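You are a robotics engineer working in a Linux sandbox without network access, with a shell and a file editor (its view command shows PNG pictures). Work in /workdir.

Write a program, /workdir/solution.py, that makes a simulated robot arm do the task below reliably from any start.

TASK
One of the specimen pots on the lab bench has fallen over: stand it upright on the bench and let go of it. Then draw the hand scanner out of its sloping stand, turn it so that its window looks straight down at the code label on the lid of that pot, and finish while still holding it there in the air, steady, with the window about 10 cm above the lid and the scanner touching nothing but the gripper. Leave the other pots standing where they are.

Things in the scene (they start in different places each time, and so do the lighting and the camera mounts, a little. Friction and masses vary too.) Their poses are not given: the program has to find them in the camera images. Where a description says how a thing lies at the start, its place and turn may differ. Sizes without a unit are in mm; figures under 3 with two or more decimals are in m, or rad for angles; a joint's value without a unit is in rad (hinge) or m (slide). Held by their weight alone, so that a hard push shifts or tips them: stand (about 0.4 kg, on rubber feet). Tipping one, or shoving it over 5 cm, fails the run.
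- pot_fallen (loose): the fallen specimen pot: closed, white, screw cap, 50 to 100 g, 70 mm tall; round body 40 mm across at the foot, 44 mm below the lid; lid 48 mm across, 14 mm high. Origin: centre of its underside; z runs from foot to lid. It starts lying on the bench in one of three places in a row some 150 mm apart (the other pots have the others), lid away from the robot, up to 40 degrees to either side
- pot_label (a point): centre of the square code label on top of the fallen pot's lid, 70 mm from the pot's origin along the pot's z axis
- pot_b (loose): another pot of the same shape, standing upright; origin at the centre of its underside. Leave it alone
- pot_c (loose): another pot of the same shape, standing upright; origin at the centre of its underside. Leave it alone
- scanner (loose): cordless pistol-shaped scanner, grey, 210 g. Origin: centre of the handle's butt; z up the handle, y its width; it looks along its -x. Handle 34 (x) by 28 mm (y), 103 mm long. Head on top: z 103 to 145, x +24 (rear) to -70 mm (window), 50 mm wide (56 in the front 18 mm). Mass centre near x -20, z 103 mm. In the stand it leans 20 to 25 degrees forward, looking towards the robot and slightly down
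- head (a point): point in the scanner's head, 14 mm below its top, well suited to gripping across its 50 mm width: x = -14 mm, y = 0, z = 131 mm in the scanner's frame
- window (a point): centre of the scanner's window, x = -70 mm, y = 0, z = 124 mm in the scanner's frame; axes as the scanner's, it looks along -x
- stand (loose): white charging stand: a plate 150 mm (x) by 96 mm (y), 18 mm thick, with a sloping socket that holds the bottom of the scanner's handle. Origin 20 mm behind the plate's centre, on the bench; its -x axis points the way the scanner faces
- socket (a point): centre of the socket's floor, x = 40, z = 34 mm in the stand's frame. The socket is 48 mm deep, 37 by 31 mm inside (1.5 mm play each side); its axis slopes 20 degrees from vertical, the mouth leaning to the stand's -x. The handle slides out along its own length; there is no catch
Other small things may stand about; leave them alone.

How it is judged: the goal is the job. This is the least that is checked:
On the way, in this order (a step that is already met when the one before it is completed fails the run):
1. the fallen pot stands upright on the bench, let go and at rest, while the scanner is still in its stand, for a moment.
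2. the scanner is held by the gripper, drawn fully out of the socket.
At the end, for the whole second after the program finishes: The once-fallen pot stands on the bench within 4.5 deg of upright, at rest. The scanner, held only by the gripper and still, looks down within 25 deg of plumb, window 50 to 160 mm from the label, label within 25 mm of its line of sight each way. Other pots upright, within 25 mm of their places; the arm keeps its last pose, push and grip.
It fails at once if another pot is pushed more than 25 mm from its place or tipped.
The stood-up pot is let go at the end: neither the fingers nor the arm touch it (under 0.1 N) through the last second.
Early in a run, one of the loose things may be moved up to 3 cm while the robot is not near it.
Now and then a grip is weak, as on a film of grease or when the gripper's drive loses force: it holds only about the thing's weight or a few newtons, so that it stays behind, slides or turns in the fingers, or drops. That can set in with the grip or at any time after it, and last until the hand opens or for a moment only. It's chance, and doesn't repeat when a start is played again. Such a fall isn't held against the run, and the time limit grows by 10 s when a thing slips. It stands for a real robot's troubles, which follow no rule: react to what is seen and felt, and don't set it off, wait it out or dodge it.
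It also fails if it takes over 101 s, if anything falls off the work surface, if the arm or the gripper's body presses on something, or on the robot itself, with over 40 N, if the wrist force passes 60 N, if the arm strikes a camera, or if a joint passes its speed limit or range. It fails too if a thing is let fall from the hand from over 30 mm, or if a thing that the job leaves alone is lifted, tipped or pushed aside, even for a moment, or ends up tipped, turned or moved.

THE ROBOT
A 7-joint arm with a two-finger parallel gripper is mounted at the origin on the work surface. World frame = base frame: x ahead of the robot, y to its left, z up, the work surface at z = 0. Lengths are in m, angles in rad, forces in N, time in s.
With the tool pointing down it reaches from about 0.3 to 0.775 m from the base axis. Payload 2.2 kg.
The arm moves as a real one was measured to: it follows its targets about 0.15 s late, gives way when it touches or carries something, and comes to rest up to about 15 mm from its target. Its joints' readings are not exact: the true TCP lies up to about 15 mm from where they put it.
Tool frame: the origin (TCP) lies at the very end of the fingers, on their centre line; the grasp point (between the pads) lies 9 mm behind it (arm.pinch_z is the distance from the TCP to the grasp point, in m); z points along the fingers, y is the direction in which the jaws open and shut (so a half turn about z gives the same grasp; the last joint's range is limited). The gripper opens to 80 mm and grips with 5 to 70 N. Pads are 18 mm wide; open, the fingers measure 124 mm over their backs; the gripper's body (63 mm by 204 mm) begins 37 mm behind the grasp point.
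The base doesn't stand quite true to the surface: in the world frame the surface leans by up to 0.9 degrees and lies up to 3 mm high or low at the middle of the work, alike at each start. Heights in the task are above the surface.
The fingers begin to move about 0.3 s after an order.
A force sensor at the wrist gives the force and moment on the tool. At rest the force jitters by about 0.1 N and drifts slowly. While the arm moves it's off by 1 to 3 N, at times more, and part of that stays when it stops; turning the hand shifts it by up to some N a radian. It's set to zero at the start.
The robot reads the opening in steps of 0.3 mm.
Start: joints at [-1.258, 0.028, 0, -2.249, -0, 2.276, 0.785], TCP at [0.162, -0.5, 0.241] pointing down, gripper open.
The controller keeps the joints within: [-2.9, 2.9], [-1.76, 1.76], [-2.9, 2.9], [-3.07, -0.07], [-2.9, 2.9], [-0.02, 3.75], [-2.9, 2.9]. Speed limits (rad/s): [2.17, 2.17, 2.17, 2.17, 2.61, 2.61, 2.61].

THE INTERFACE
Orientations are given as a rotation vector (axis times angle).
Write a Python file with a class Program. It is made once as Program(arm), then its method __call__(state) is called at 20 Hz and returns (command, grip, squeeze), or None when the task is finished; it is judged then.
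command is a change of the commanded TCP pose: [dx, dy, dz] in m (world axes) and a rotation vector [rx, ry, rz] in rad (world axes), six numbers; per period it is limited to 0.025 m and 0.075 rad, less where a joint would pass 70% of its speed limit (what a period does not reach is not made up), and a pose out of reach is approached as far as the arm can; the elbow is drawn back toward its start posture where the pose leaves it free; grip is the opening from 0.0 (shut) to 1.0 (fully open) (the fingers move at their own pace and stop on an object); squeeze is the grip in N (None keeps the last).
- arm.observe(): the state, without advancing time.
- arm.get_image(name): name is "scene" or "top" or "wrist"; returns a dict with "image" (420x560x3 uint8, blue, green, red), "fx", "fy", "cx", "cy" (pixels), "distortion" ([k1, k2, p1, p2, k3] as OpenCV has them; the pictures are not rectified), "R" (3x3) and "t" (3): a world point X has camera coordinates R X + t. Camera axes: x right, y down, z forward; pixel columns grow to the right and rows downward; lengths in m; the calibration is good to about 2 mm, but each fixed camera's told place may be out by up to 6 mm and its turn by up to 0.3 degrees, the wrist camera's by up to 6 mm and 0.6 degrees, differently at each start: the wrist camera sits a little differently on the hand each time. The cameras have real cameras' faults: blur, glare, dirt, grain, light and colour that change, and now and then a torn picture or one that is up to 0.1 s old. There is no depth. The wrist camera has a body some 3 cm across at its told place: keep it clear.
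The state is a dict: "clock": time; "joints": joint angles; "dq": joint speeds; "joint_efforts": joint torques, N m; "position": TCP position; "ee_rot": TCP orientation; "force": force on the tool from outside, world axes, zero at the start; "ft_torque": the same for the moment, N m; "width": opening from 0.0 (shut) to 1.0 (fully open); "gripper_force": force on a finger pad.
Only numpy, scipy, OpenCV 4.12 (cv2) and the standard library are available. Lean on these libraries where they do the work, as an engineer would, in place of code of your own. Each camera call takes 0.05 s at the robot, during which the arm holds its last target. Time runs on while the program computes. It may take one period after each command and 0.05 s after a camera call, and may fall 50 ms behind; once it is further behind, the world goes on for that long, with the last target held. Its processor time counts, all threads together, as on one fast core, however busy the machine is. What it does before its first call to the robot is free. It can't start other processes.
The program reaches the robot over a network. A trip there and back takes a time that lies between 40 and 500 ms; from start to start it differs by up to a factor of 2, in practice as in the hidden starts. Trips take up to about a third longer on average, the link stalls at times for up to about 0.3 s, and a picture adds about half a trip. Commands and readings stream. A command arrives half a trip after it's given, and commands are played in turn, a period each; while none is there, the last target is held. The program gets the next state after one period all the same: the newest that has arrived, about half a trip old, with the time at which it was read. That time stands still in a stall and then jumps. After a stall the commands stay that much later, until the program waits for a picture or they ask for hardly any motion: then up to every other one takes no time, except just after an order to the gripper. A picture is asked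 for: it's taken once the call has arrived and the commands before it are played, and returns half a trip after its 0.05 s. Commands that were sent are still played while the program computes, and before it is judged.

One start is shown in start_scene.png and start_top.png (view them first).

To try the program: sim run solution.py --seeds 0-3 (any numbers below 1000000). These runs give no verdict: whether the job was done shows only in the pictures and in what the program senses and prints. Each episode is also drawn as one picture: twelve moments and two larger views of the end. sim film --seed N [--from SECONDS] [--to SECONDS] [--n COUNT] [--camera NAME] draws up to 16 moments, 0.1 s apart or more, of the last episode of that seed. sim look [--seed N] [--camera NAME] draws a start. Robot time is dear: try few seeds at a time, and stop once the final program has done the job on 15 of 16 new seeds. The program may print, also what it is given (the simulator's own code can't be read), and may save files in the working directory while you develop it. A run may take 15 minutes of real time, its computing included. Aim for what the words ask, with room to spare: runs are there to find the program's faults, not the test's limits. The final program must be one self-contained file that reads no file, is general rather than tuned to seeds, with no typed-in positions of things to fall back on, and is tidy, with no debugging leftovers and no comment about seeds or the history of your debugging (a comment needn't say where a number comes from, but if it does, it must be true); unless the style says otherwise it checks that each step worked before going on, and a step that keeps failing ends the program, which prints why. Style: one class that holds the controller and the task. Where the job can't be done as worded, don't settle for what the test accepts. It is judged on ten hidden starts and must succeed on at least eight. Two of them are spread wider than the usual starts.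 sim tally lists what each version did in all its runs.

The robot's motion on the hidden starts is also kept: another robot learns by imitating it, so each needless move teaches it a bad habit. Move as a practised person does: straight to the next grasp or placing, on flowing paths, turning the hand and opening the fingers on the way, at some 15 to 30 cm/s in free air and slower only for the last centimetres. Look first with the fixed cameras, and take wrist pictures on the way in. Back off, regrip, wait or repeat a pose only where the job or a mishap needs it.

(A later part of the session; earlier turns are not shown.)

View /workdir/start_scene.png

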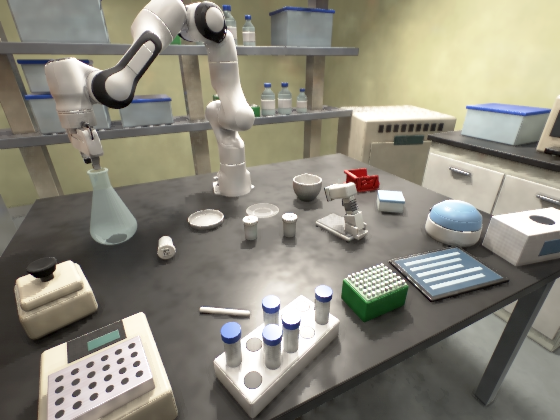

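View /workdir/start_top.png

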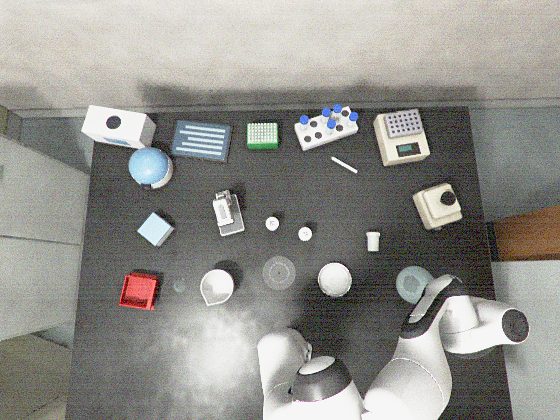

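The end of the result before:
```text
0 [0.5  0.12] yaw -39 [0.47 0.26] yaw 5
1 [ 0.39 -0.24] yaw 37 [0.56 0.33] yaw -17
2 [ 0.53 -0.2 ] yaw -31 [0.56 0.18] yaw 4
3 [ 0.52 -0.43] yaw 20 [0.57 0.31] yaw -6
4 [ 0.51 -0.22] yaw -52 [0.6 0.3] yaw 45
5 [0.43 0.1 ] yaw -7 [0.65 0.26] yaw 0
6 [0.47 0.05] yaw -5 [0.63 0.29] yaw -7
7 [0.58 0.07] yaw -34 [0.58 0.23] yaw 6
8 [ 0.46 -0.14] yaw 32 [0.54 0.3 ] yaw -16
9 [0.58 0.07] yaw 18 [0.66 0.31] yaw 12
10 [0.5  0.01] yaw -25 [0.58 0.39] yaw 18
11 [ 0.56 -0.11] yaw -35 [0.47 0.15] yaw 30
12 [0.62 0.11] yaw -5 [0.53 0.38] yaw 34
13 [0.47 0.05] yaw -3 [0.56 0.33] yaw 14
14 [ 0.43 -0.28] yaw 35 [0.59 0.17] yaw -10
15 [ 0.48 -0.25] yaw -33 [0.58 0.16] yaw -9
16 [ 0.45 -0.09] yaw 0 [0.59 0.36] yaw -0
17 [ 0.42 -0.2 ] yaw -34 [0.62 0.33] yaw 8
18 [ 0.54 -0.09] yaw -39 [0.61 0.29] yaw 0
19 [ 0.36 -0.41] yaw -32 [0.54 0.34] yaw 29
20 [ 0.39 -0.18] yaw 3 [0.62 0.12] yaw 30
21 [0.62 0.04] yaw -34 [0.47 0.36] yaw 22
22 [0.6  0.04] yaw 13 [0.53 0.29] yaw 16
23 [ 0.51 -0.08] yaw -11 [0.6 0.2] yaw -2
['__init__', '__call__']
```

```bash
cd /workdir && sim run solution.py --seeds 100-103
```

```text
seed 100: ran (26.75 s, 0.72 s of it while the program computed)
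  peaks (forces smoothed over 0.04 s; joint_speed as a share of its limit): {'wrist_N': 8.66, 'joint_speed': 0.62}
  printed:
    Done: the window is 95 mm above the lid, 2 degrees from plumb, and aims within 8 mm of the label.
seed 101: ran (30.02 s, 0.82 s of it while the program computed)
  peaks (forces smoothed over 0.04 s; joint_speed as a share of its limit): {'wrist_N': 11.89, 'joint_speed': 0.62}
  printed:
    Done: the window is 103 mm above the lid, 2 degrees from plumb, and aims within 3 mm of the label.
seed 102: ran (28.17 s, 1.03 s of it while the program computed)
  peaks (forces smoothed over 0.04 s; joint_speed as a share of its limit): {'wrist_N': 11.44, 'joint_speed': 0.62}
  printed:
    Done: the window is 105 mm above the lid, 1 degrees from plumb, and aims within 1 mm of the label.
seed 103: ran (30.79 s, 0.66 s of it while the program computed)
  peaks (forces smoothed over 0.04 s; joint_speed as a share of its limit): {'wrist_N': 10.66, 'joint_speed': 0.62}
  printed:
    Done: the window is 104 mm above the lid, 1 degrees from plumb, and aims within 2 mm of the label.
seed 100 drawn, picture: /workdir/pics/film_54_100.png
seed 101 drawn, picture: /workdir/pics/film_54_101.png
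seed 102 drawn, picture: /workdir/pics/film_54_102.png
seed 103 drawn, picture: /workdir/pics/film_54_103.png
4 run
```

View /workdir/pics/film_54_100.png

View /workdir/pics/film_54_101.png

View /workdir/pics/film_54_102.png

View /workdir/pics/film_54_103.png

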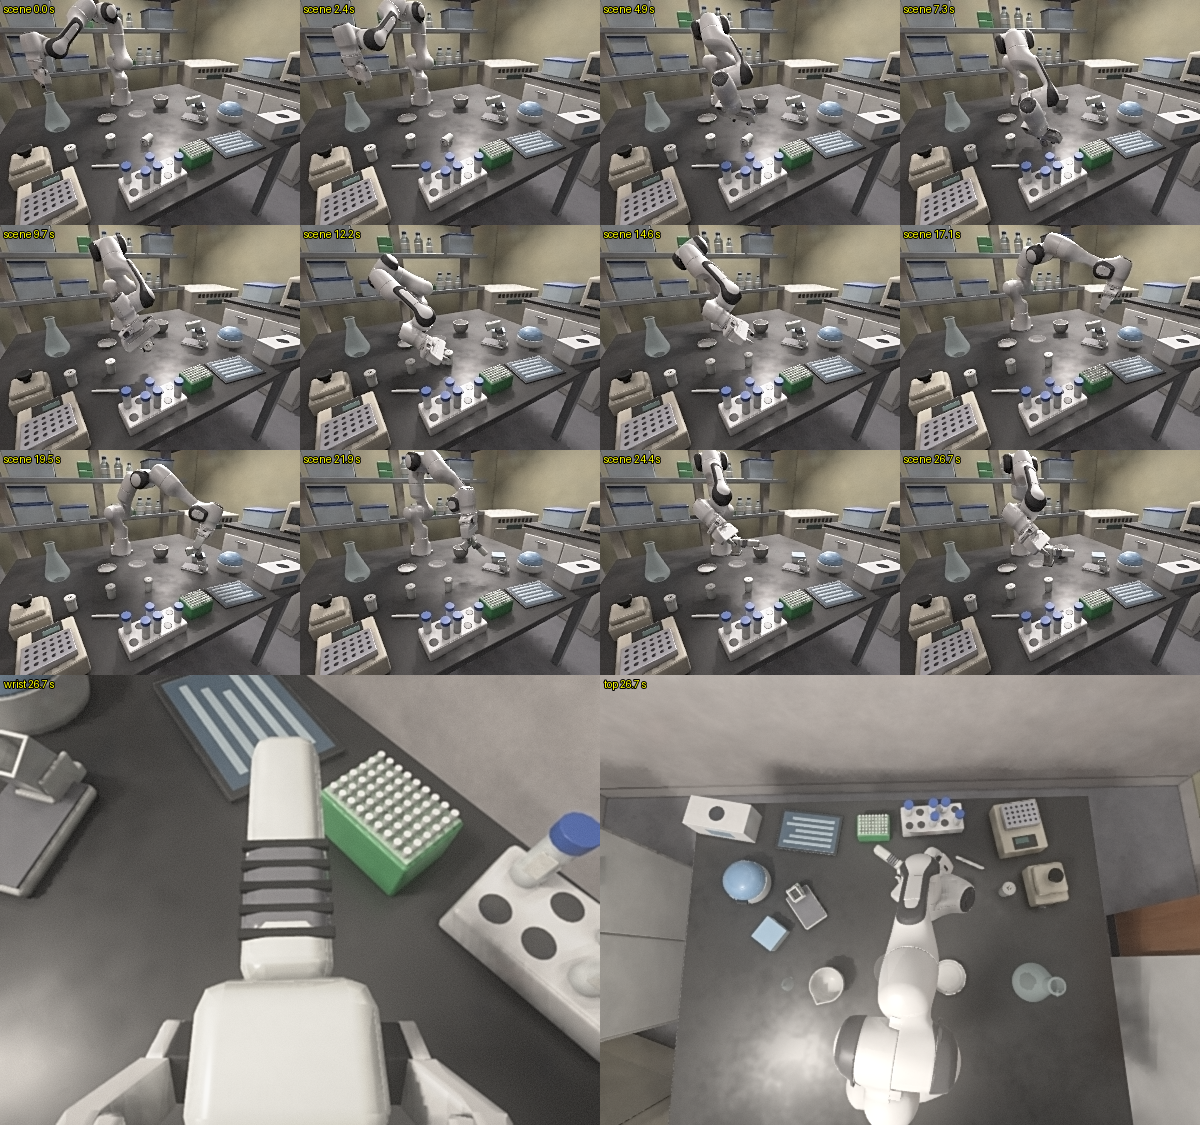

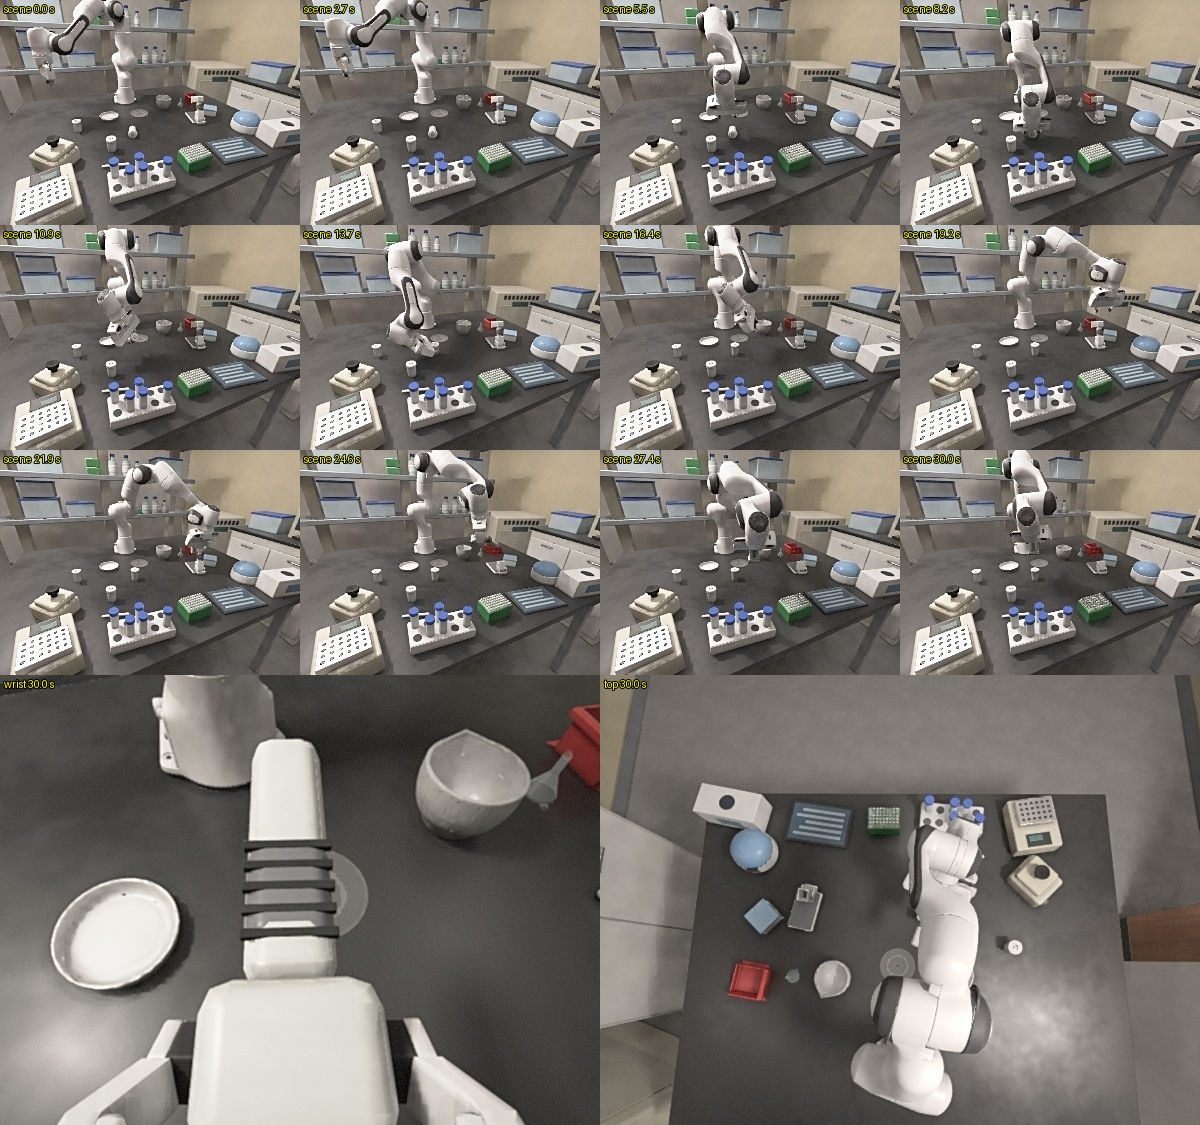

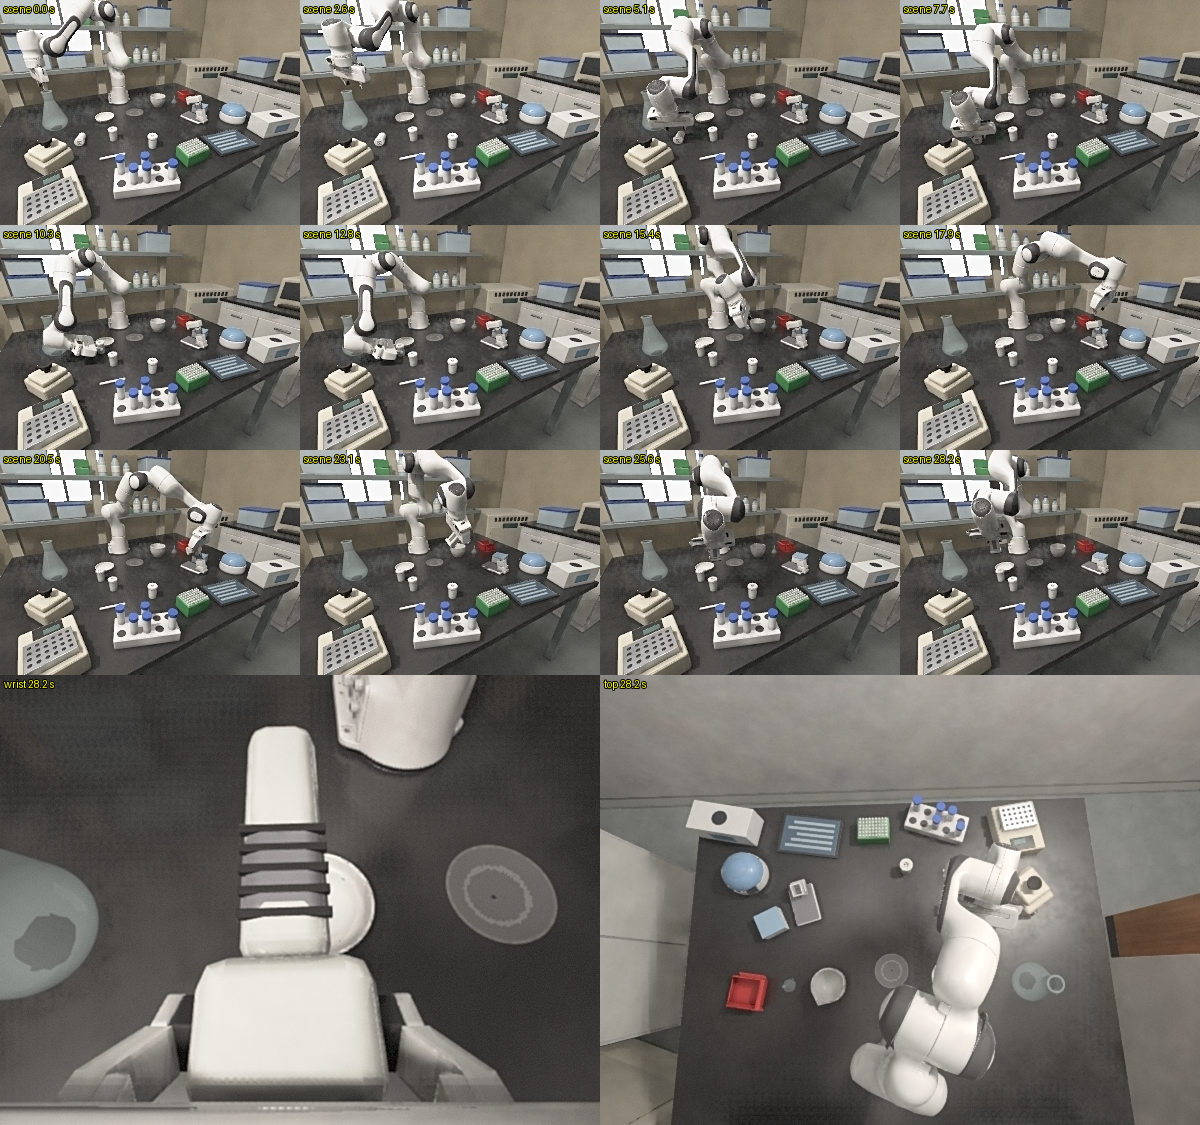

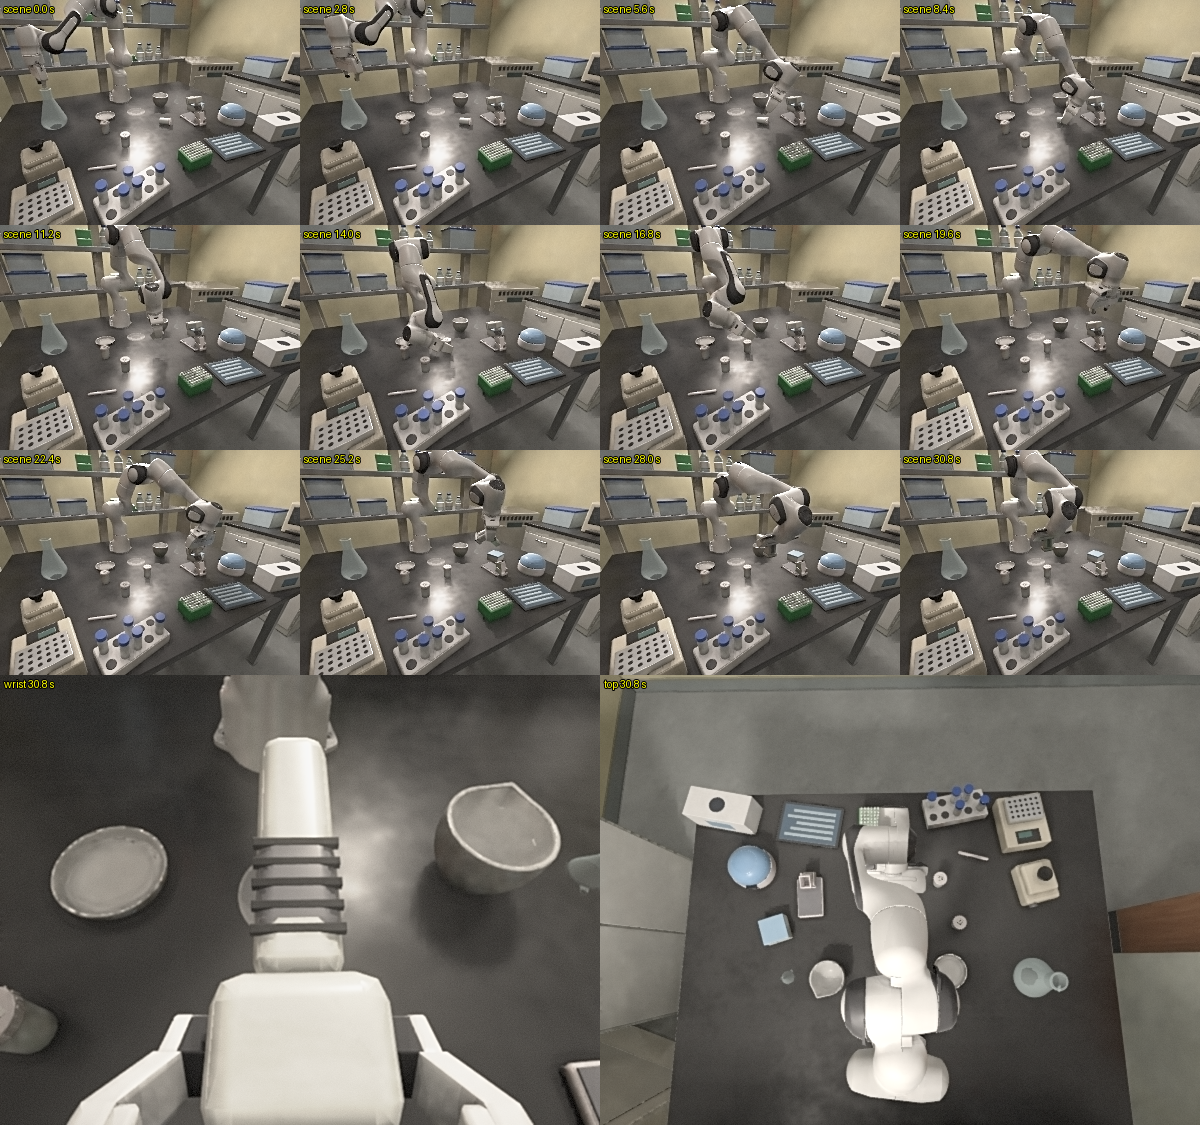

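```bash
cd /workdir && sim run solution.py --seeds 104-107; sim tally | tail -3
```

```text
seed 104: ran (28.21 s, 0.75 s of it while the program computed)
  peaks (forces smoothed over 0.04 s; joint_speed as a share of its limit): {'wrist_N': 10.97, 'joint_speed': 0.63}
  printed:
    Done: the window is 103 mm above the lid, 1 degrees from plumb, and aims within 3 mm of the label.
seed 105: ran (27.61 s, 0.66 s of it while the program computed)
  peaks (forces smoothed over 0.04 s; joint_speed as a share of its limit): {'wrist_N': 13.96, 'joint_speed': 0.61}
  printed:
    Done: the window is 101 mm above the lid, 1 degrees from plumb, and aims within 5 mm of the label.
seed 106: ran (27.84 s, 0.87 s of it while the program computed)
  peaks (forces smoothed over 0.04 s; joint_speed as a share of its limit): {'wrist_N': 7.17, 'joint_speed': 0.63}
  printed:
    Done: the window is 101 mm above the lid, 1 degrees from plumb, and aims within 5 mm of the label.
seed 107: ran (28.17 s, 0.68 s of it while the program computed)
  peaks (forces smoothed over 0.04 s; joint_speed as a share of its limit): {'wrist_N': 9.92, 'joint_speed': 0.62}
  printed:
    Done: the window is 102 mm above the lid, 2 degrees from plumb, and aims within 7 mm of the label.
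seed 104 drawn, picture: /workdir/pics/film_58_104.png
seed 105 drawn, picture: /workdir/pics/film_58_105.png
seed 106 drawn, picture: /workdir/pics/film_58_106.png
seed 107 drawn, picture: /workdir/pics/film_58_107.png
4 run
version 17, dev/w.py: 1 runs, on seeds 37; peak wrist force 11 N, highest fall 32 mm, largest shift of a thing to be left alone 0 mm
version 18, dev/w.py: 1 runs, on seeds 38; peak wrist force 10 N, highest fall 0 mm, largest shift of a thing to be left alone 0 mm
version 19, solution.py as it stands: 8 runs, on seeds 100-107; peak wrist force 14 N, highest fall 0 mm, largest shift of a thing to be left alone 0 mm
```

View /workdir/pics/film_58_104.png

View /workdir/pics/film_58_105.png

View /workdir/pics/film_58_106.png

View /workdir/pics/film_58_107.png

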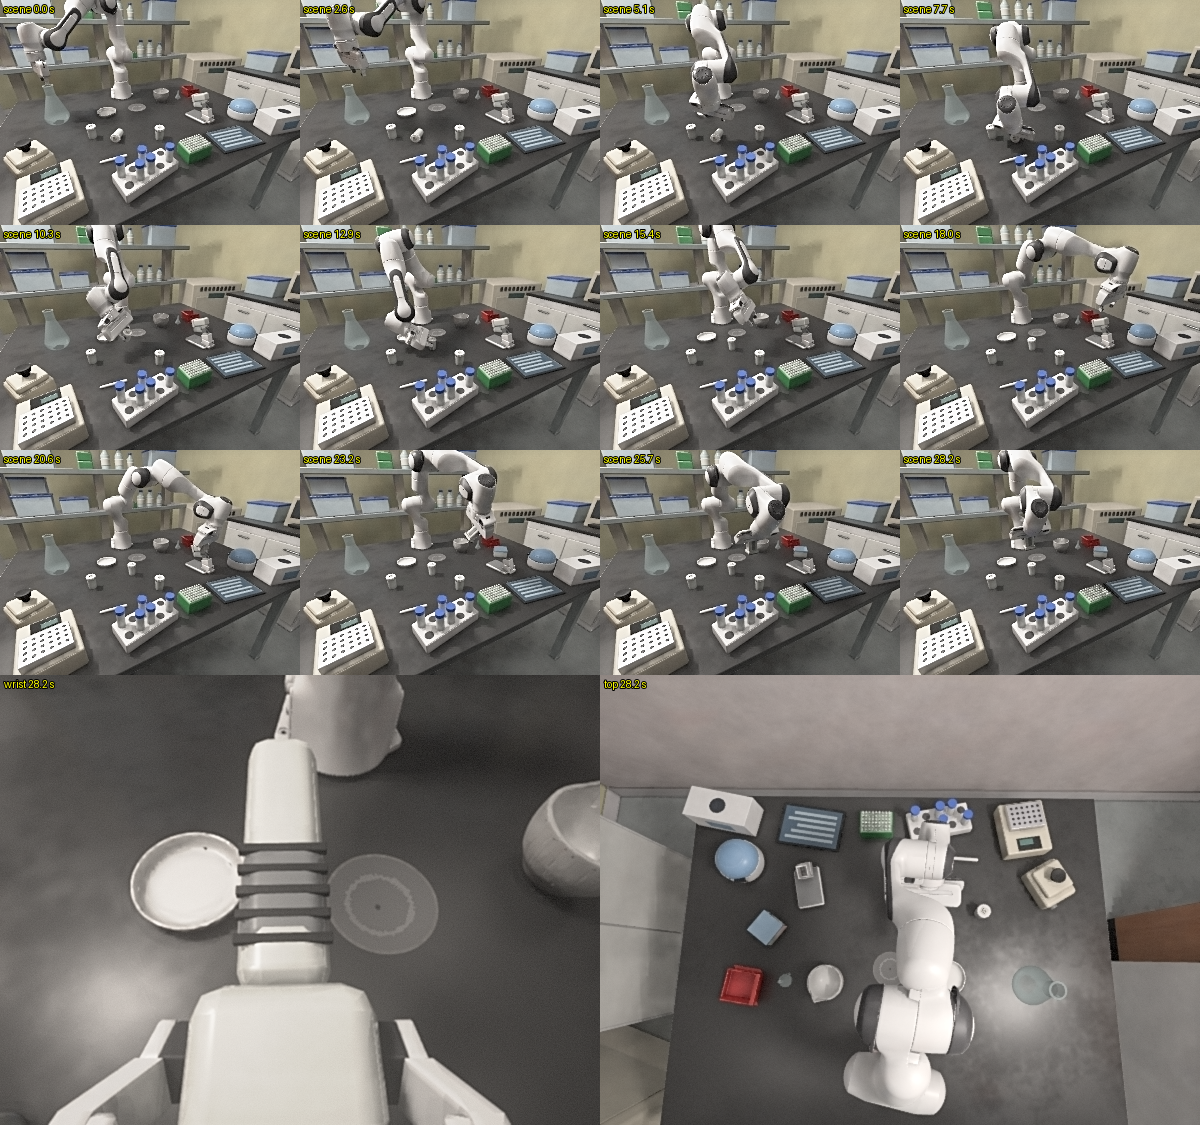

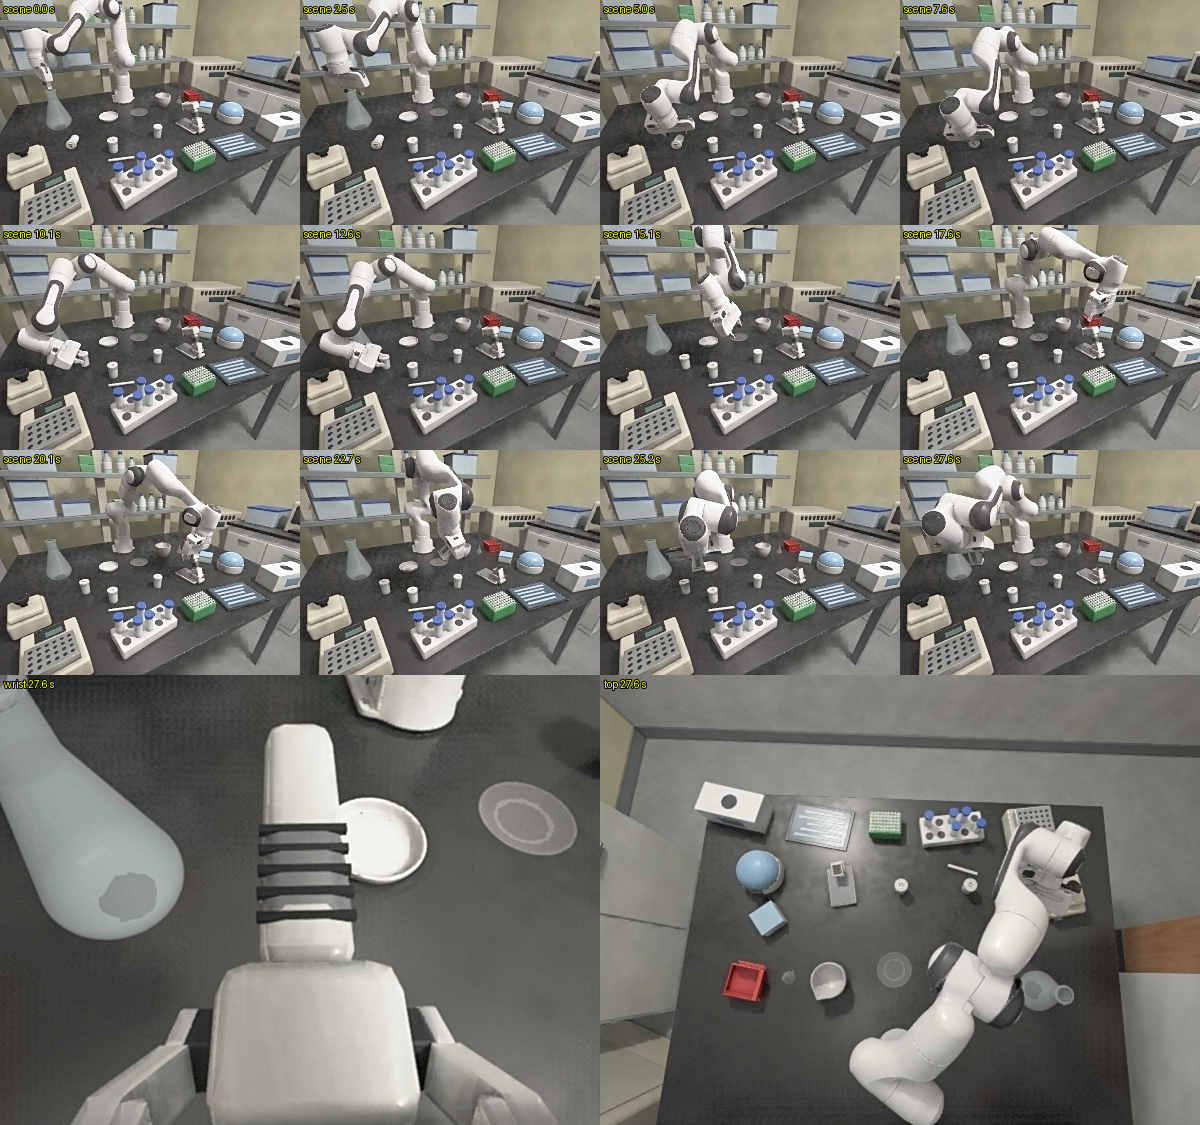

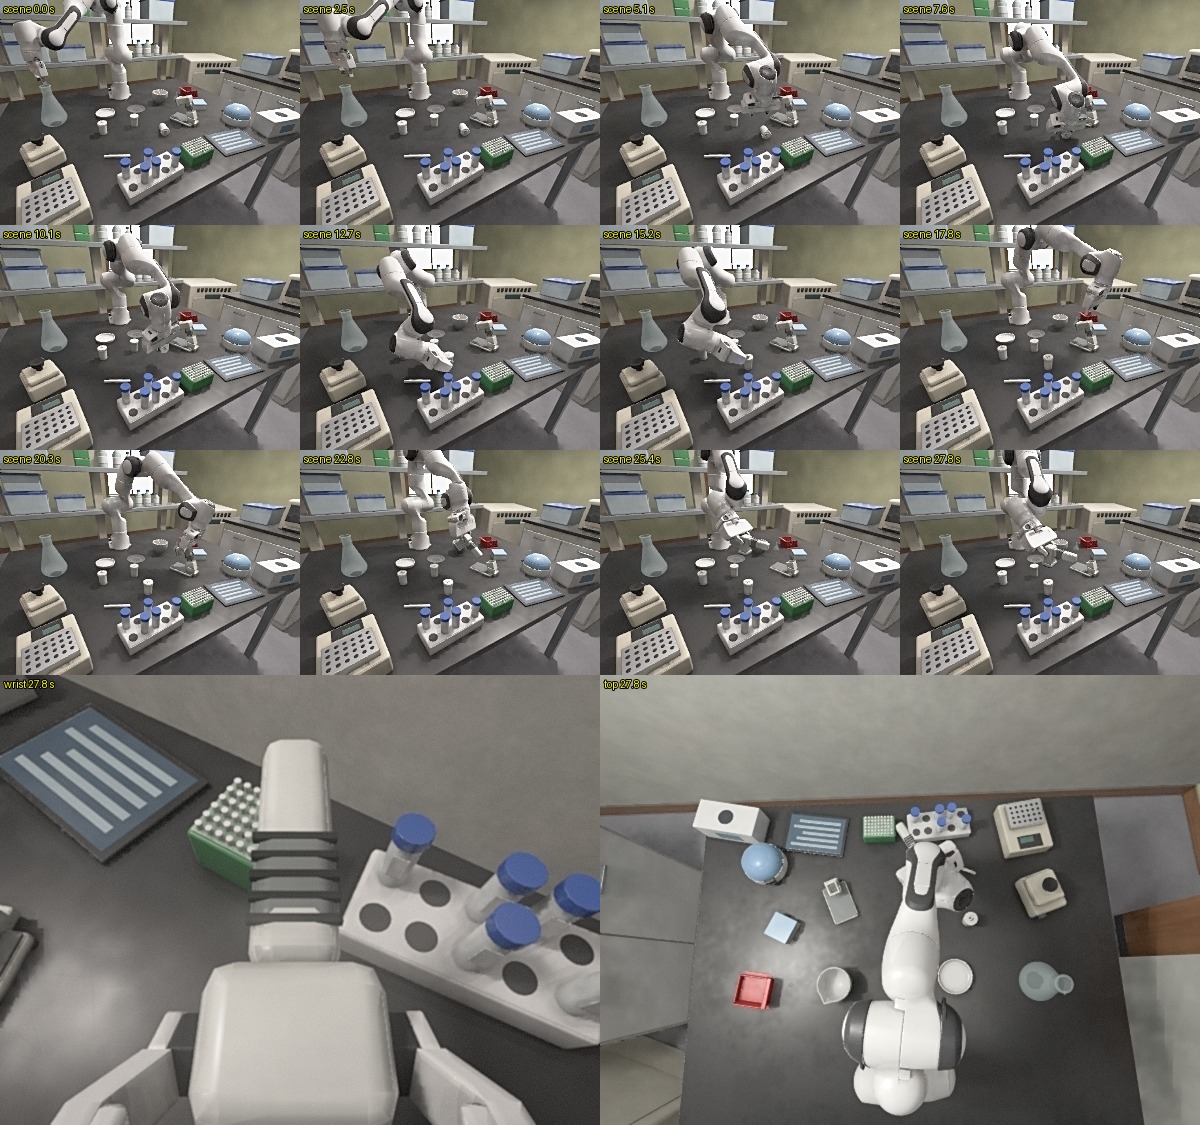

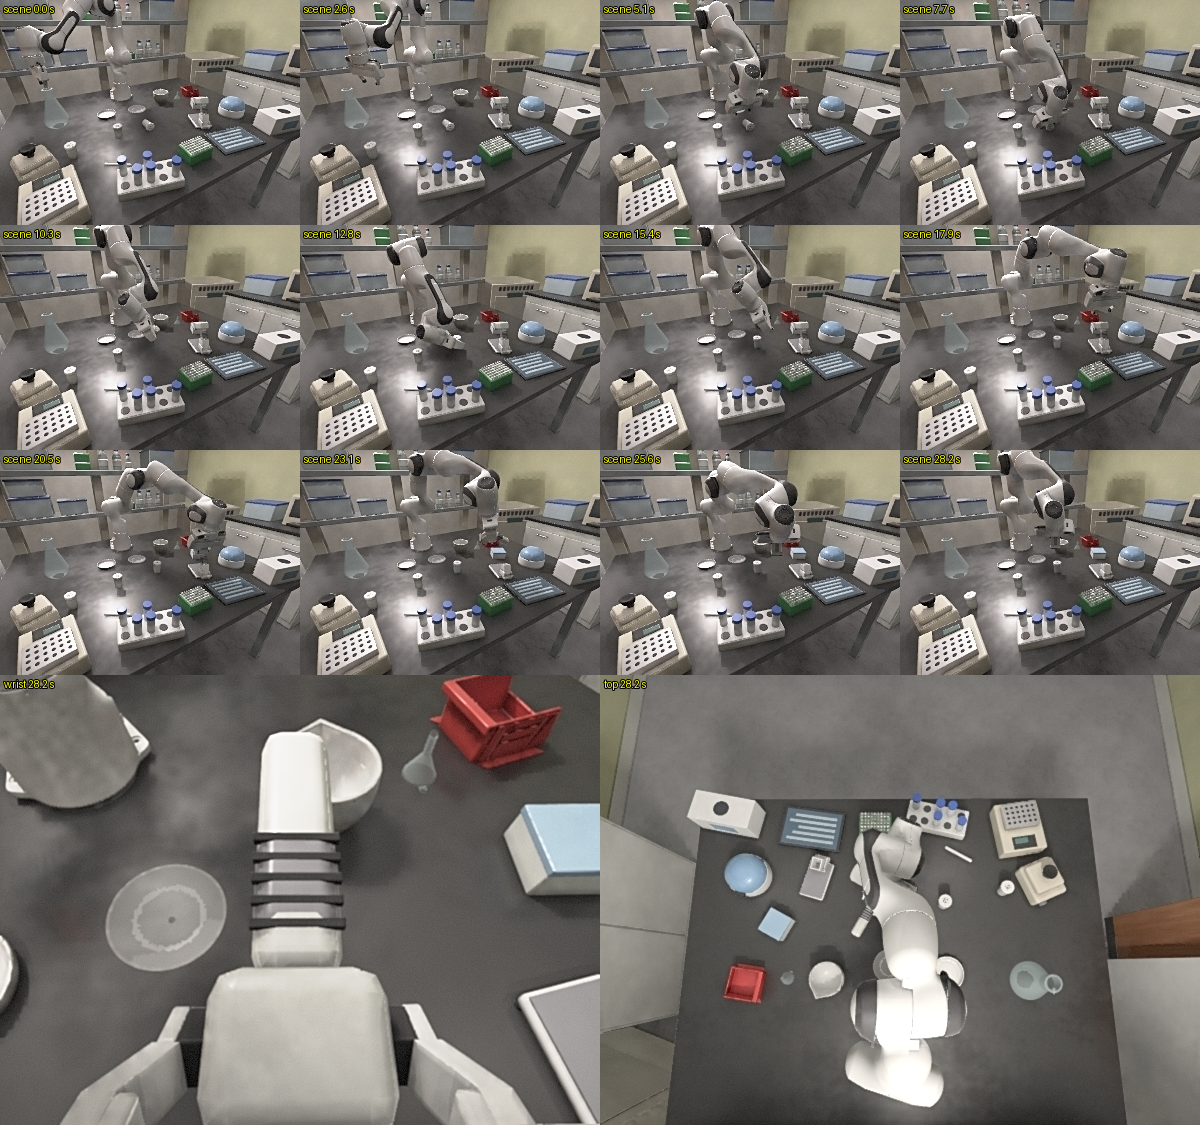

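```bash
cd /workdir && sim run solution.py --seeds 108-111
```

```text
seed 108: ran (28.94 s, 0.61 s of it while the program computed)
  peaks (forces smoothed over 0.04 s; joint_speed as a share of its limit): {'wrist_N': 14.23, 'joint_speed': 0.62}
  printed:
    Done: the window is 103 mm above the lid, 2 degrees from plumb, and aims within 3 mm of the label.
seed 109: ran (28.77 s, 0.58 s of it while the program computed)
  peaks (forces smoothed over 0.04 s; joint_speed as a share of its limit): {'wrist_N': 10.79, 'joint_speed': 0.62}
  printed:
    Done: the window is 102 mm above the lid, 2 degrees from plumb, and aims within 8 mm of the label.
seed 110: ran (12.57 s, 2.43 s of it while the program computed)
  peaks (forces smoothed over 0.04 s; joint_speed as a share of its limit): {'wrist_N': 2.02, 'joint_speed': 0.17}
  printed:
    1.3 s: no grasp is within reach and clear of the other things
    2.9 s: no grasp is within reach and clear of the other things
    4.8 s: no grasp is within reach and clear of the other things
    6.9 s: no grasp is within reach and clear of the other things
    8.9 s: no grasp is within reach and clear of the other things
    10.8 s: no grasp is within reach and clear of the other things
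    Giving up: too many steps went wrong.
seed 111: ran (30.18 s, 0.78 s of it while the program computed)
  peaks (forces smoothed over 0.04 s; joint_speed as a share of its limit): {'wrist_N': 12.95, 'joint_speed': 0.62}
  printed:
    Done: the window is 103 mm above the lid, 2 degrees from plumb, and aims within 4 mm of the label.
seed 108 drawn, picture: /workdir/pics/film_62_108.png
seed 109 drawn, picture: /workdir/pics/film_62_109.png
seed 110 drawn, picture: /workdir/pics/film_62_110.png
seed 111 drawn, picture: /workdir/pics/film_62_111.png
4 run
```

View /workdir/pics/film_62_110.png

```bash
cd /workdir && cat dev/cap.py; ls data
```

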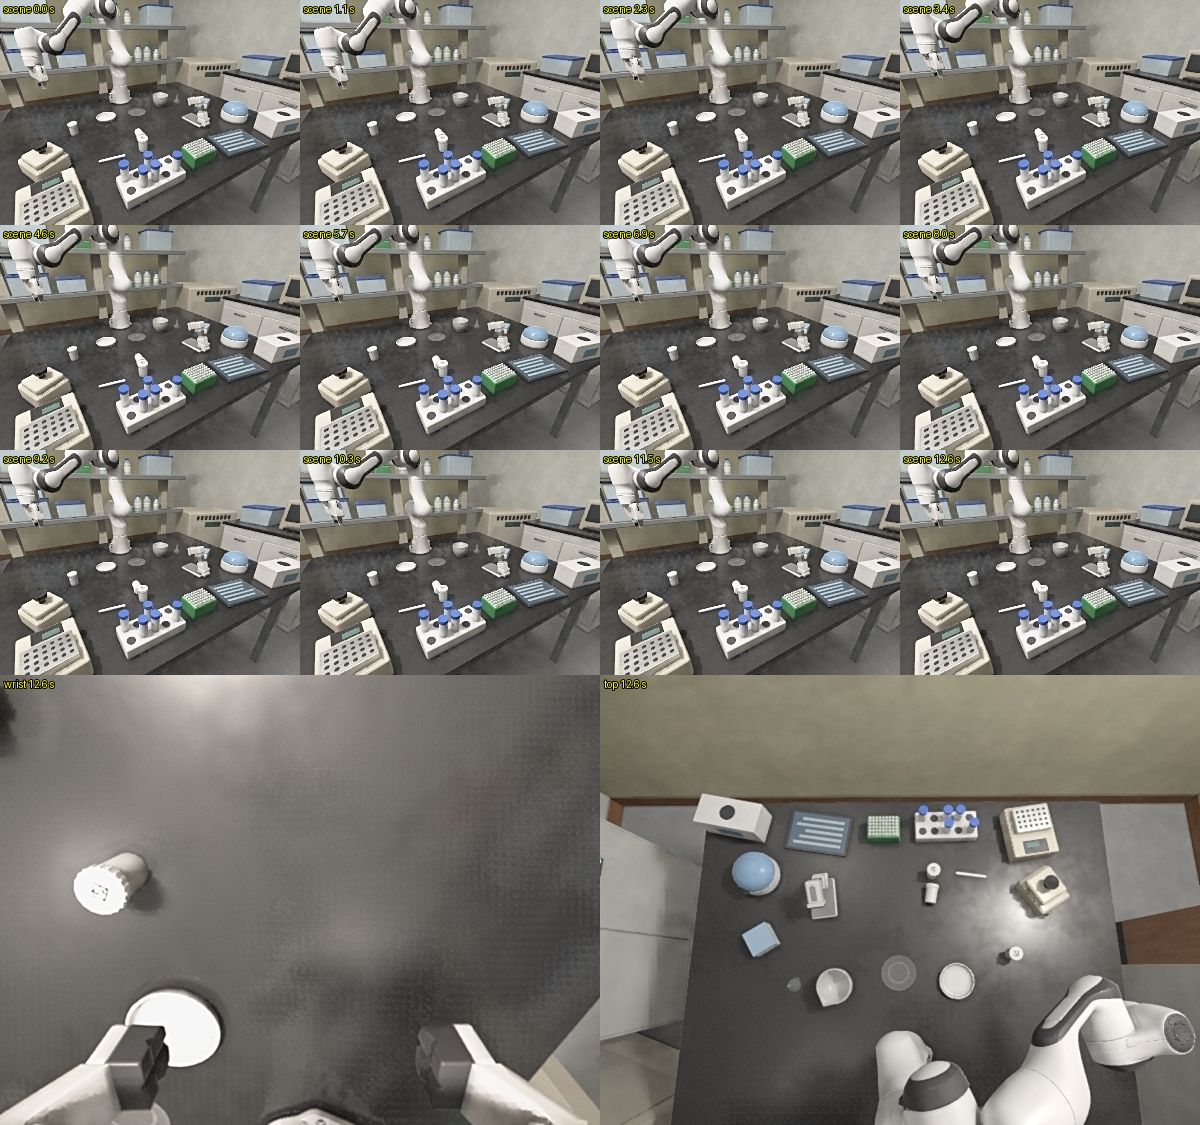

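```text
import numpy as np, pickle, time, os
class Program:
    def __init__(s, arm):
        st=arm.observe(); out={'st':st}
        for n in ['scene','top']:
            im=arm.get_image(n); out.setdefault(n,[]).append(im)
        pickle.dump(out,open(f'/workdir/data/cap_{time.time():.3f}.pkl','wb'))
    def __call__(s,st): return None
ex1.pkl
part.pkl
r1.pkl
r13.pkl
r16.pkl
r19.pkl
r3.pkl
r30.pkl
r31.pkl
r32.pkl
r33.pkl
r34.pkl
r35.pkl
r36.pkl
r37.pkl
r38.pkl
r4.pkl
r6.pkl
r8.pkl
r9.pkl
s0.pkl
s1.pkl
s10.pkl
s11.pkl
s12.pkl
s13.pkl
s14.pkl
s15.pkl
s16.pkl
s17.pkl
s18.pkl
s19.pkl
s2.pkl
s20.pkl
s21.pkl
s22.pkl
s23.pkl
s3.pkl
s4.pkl
s5.pkl
s6.pkl
s7.pkl
s8.pkl
s9.pkl
w0.png
w1.png
w10.png
w11.png
w12.png
w13.png
w14.png
w15.png
w16.png
w17.png
w18.png
w19.png
w2.png
w20.png
w21.png
w22.png
w23.png
w24.png
w25.png
w26.png
w27.png
w28.png
w29.png
w3.png
w30.png
w31.png
w32.png
w33.png
w34.png
w35.png
w36.png
w37.png
w38.png
w39.png
w4.png
w5.png
w6.png
w7.png
w8.png
w9.png
wl.txt
```

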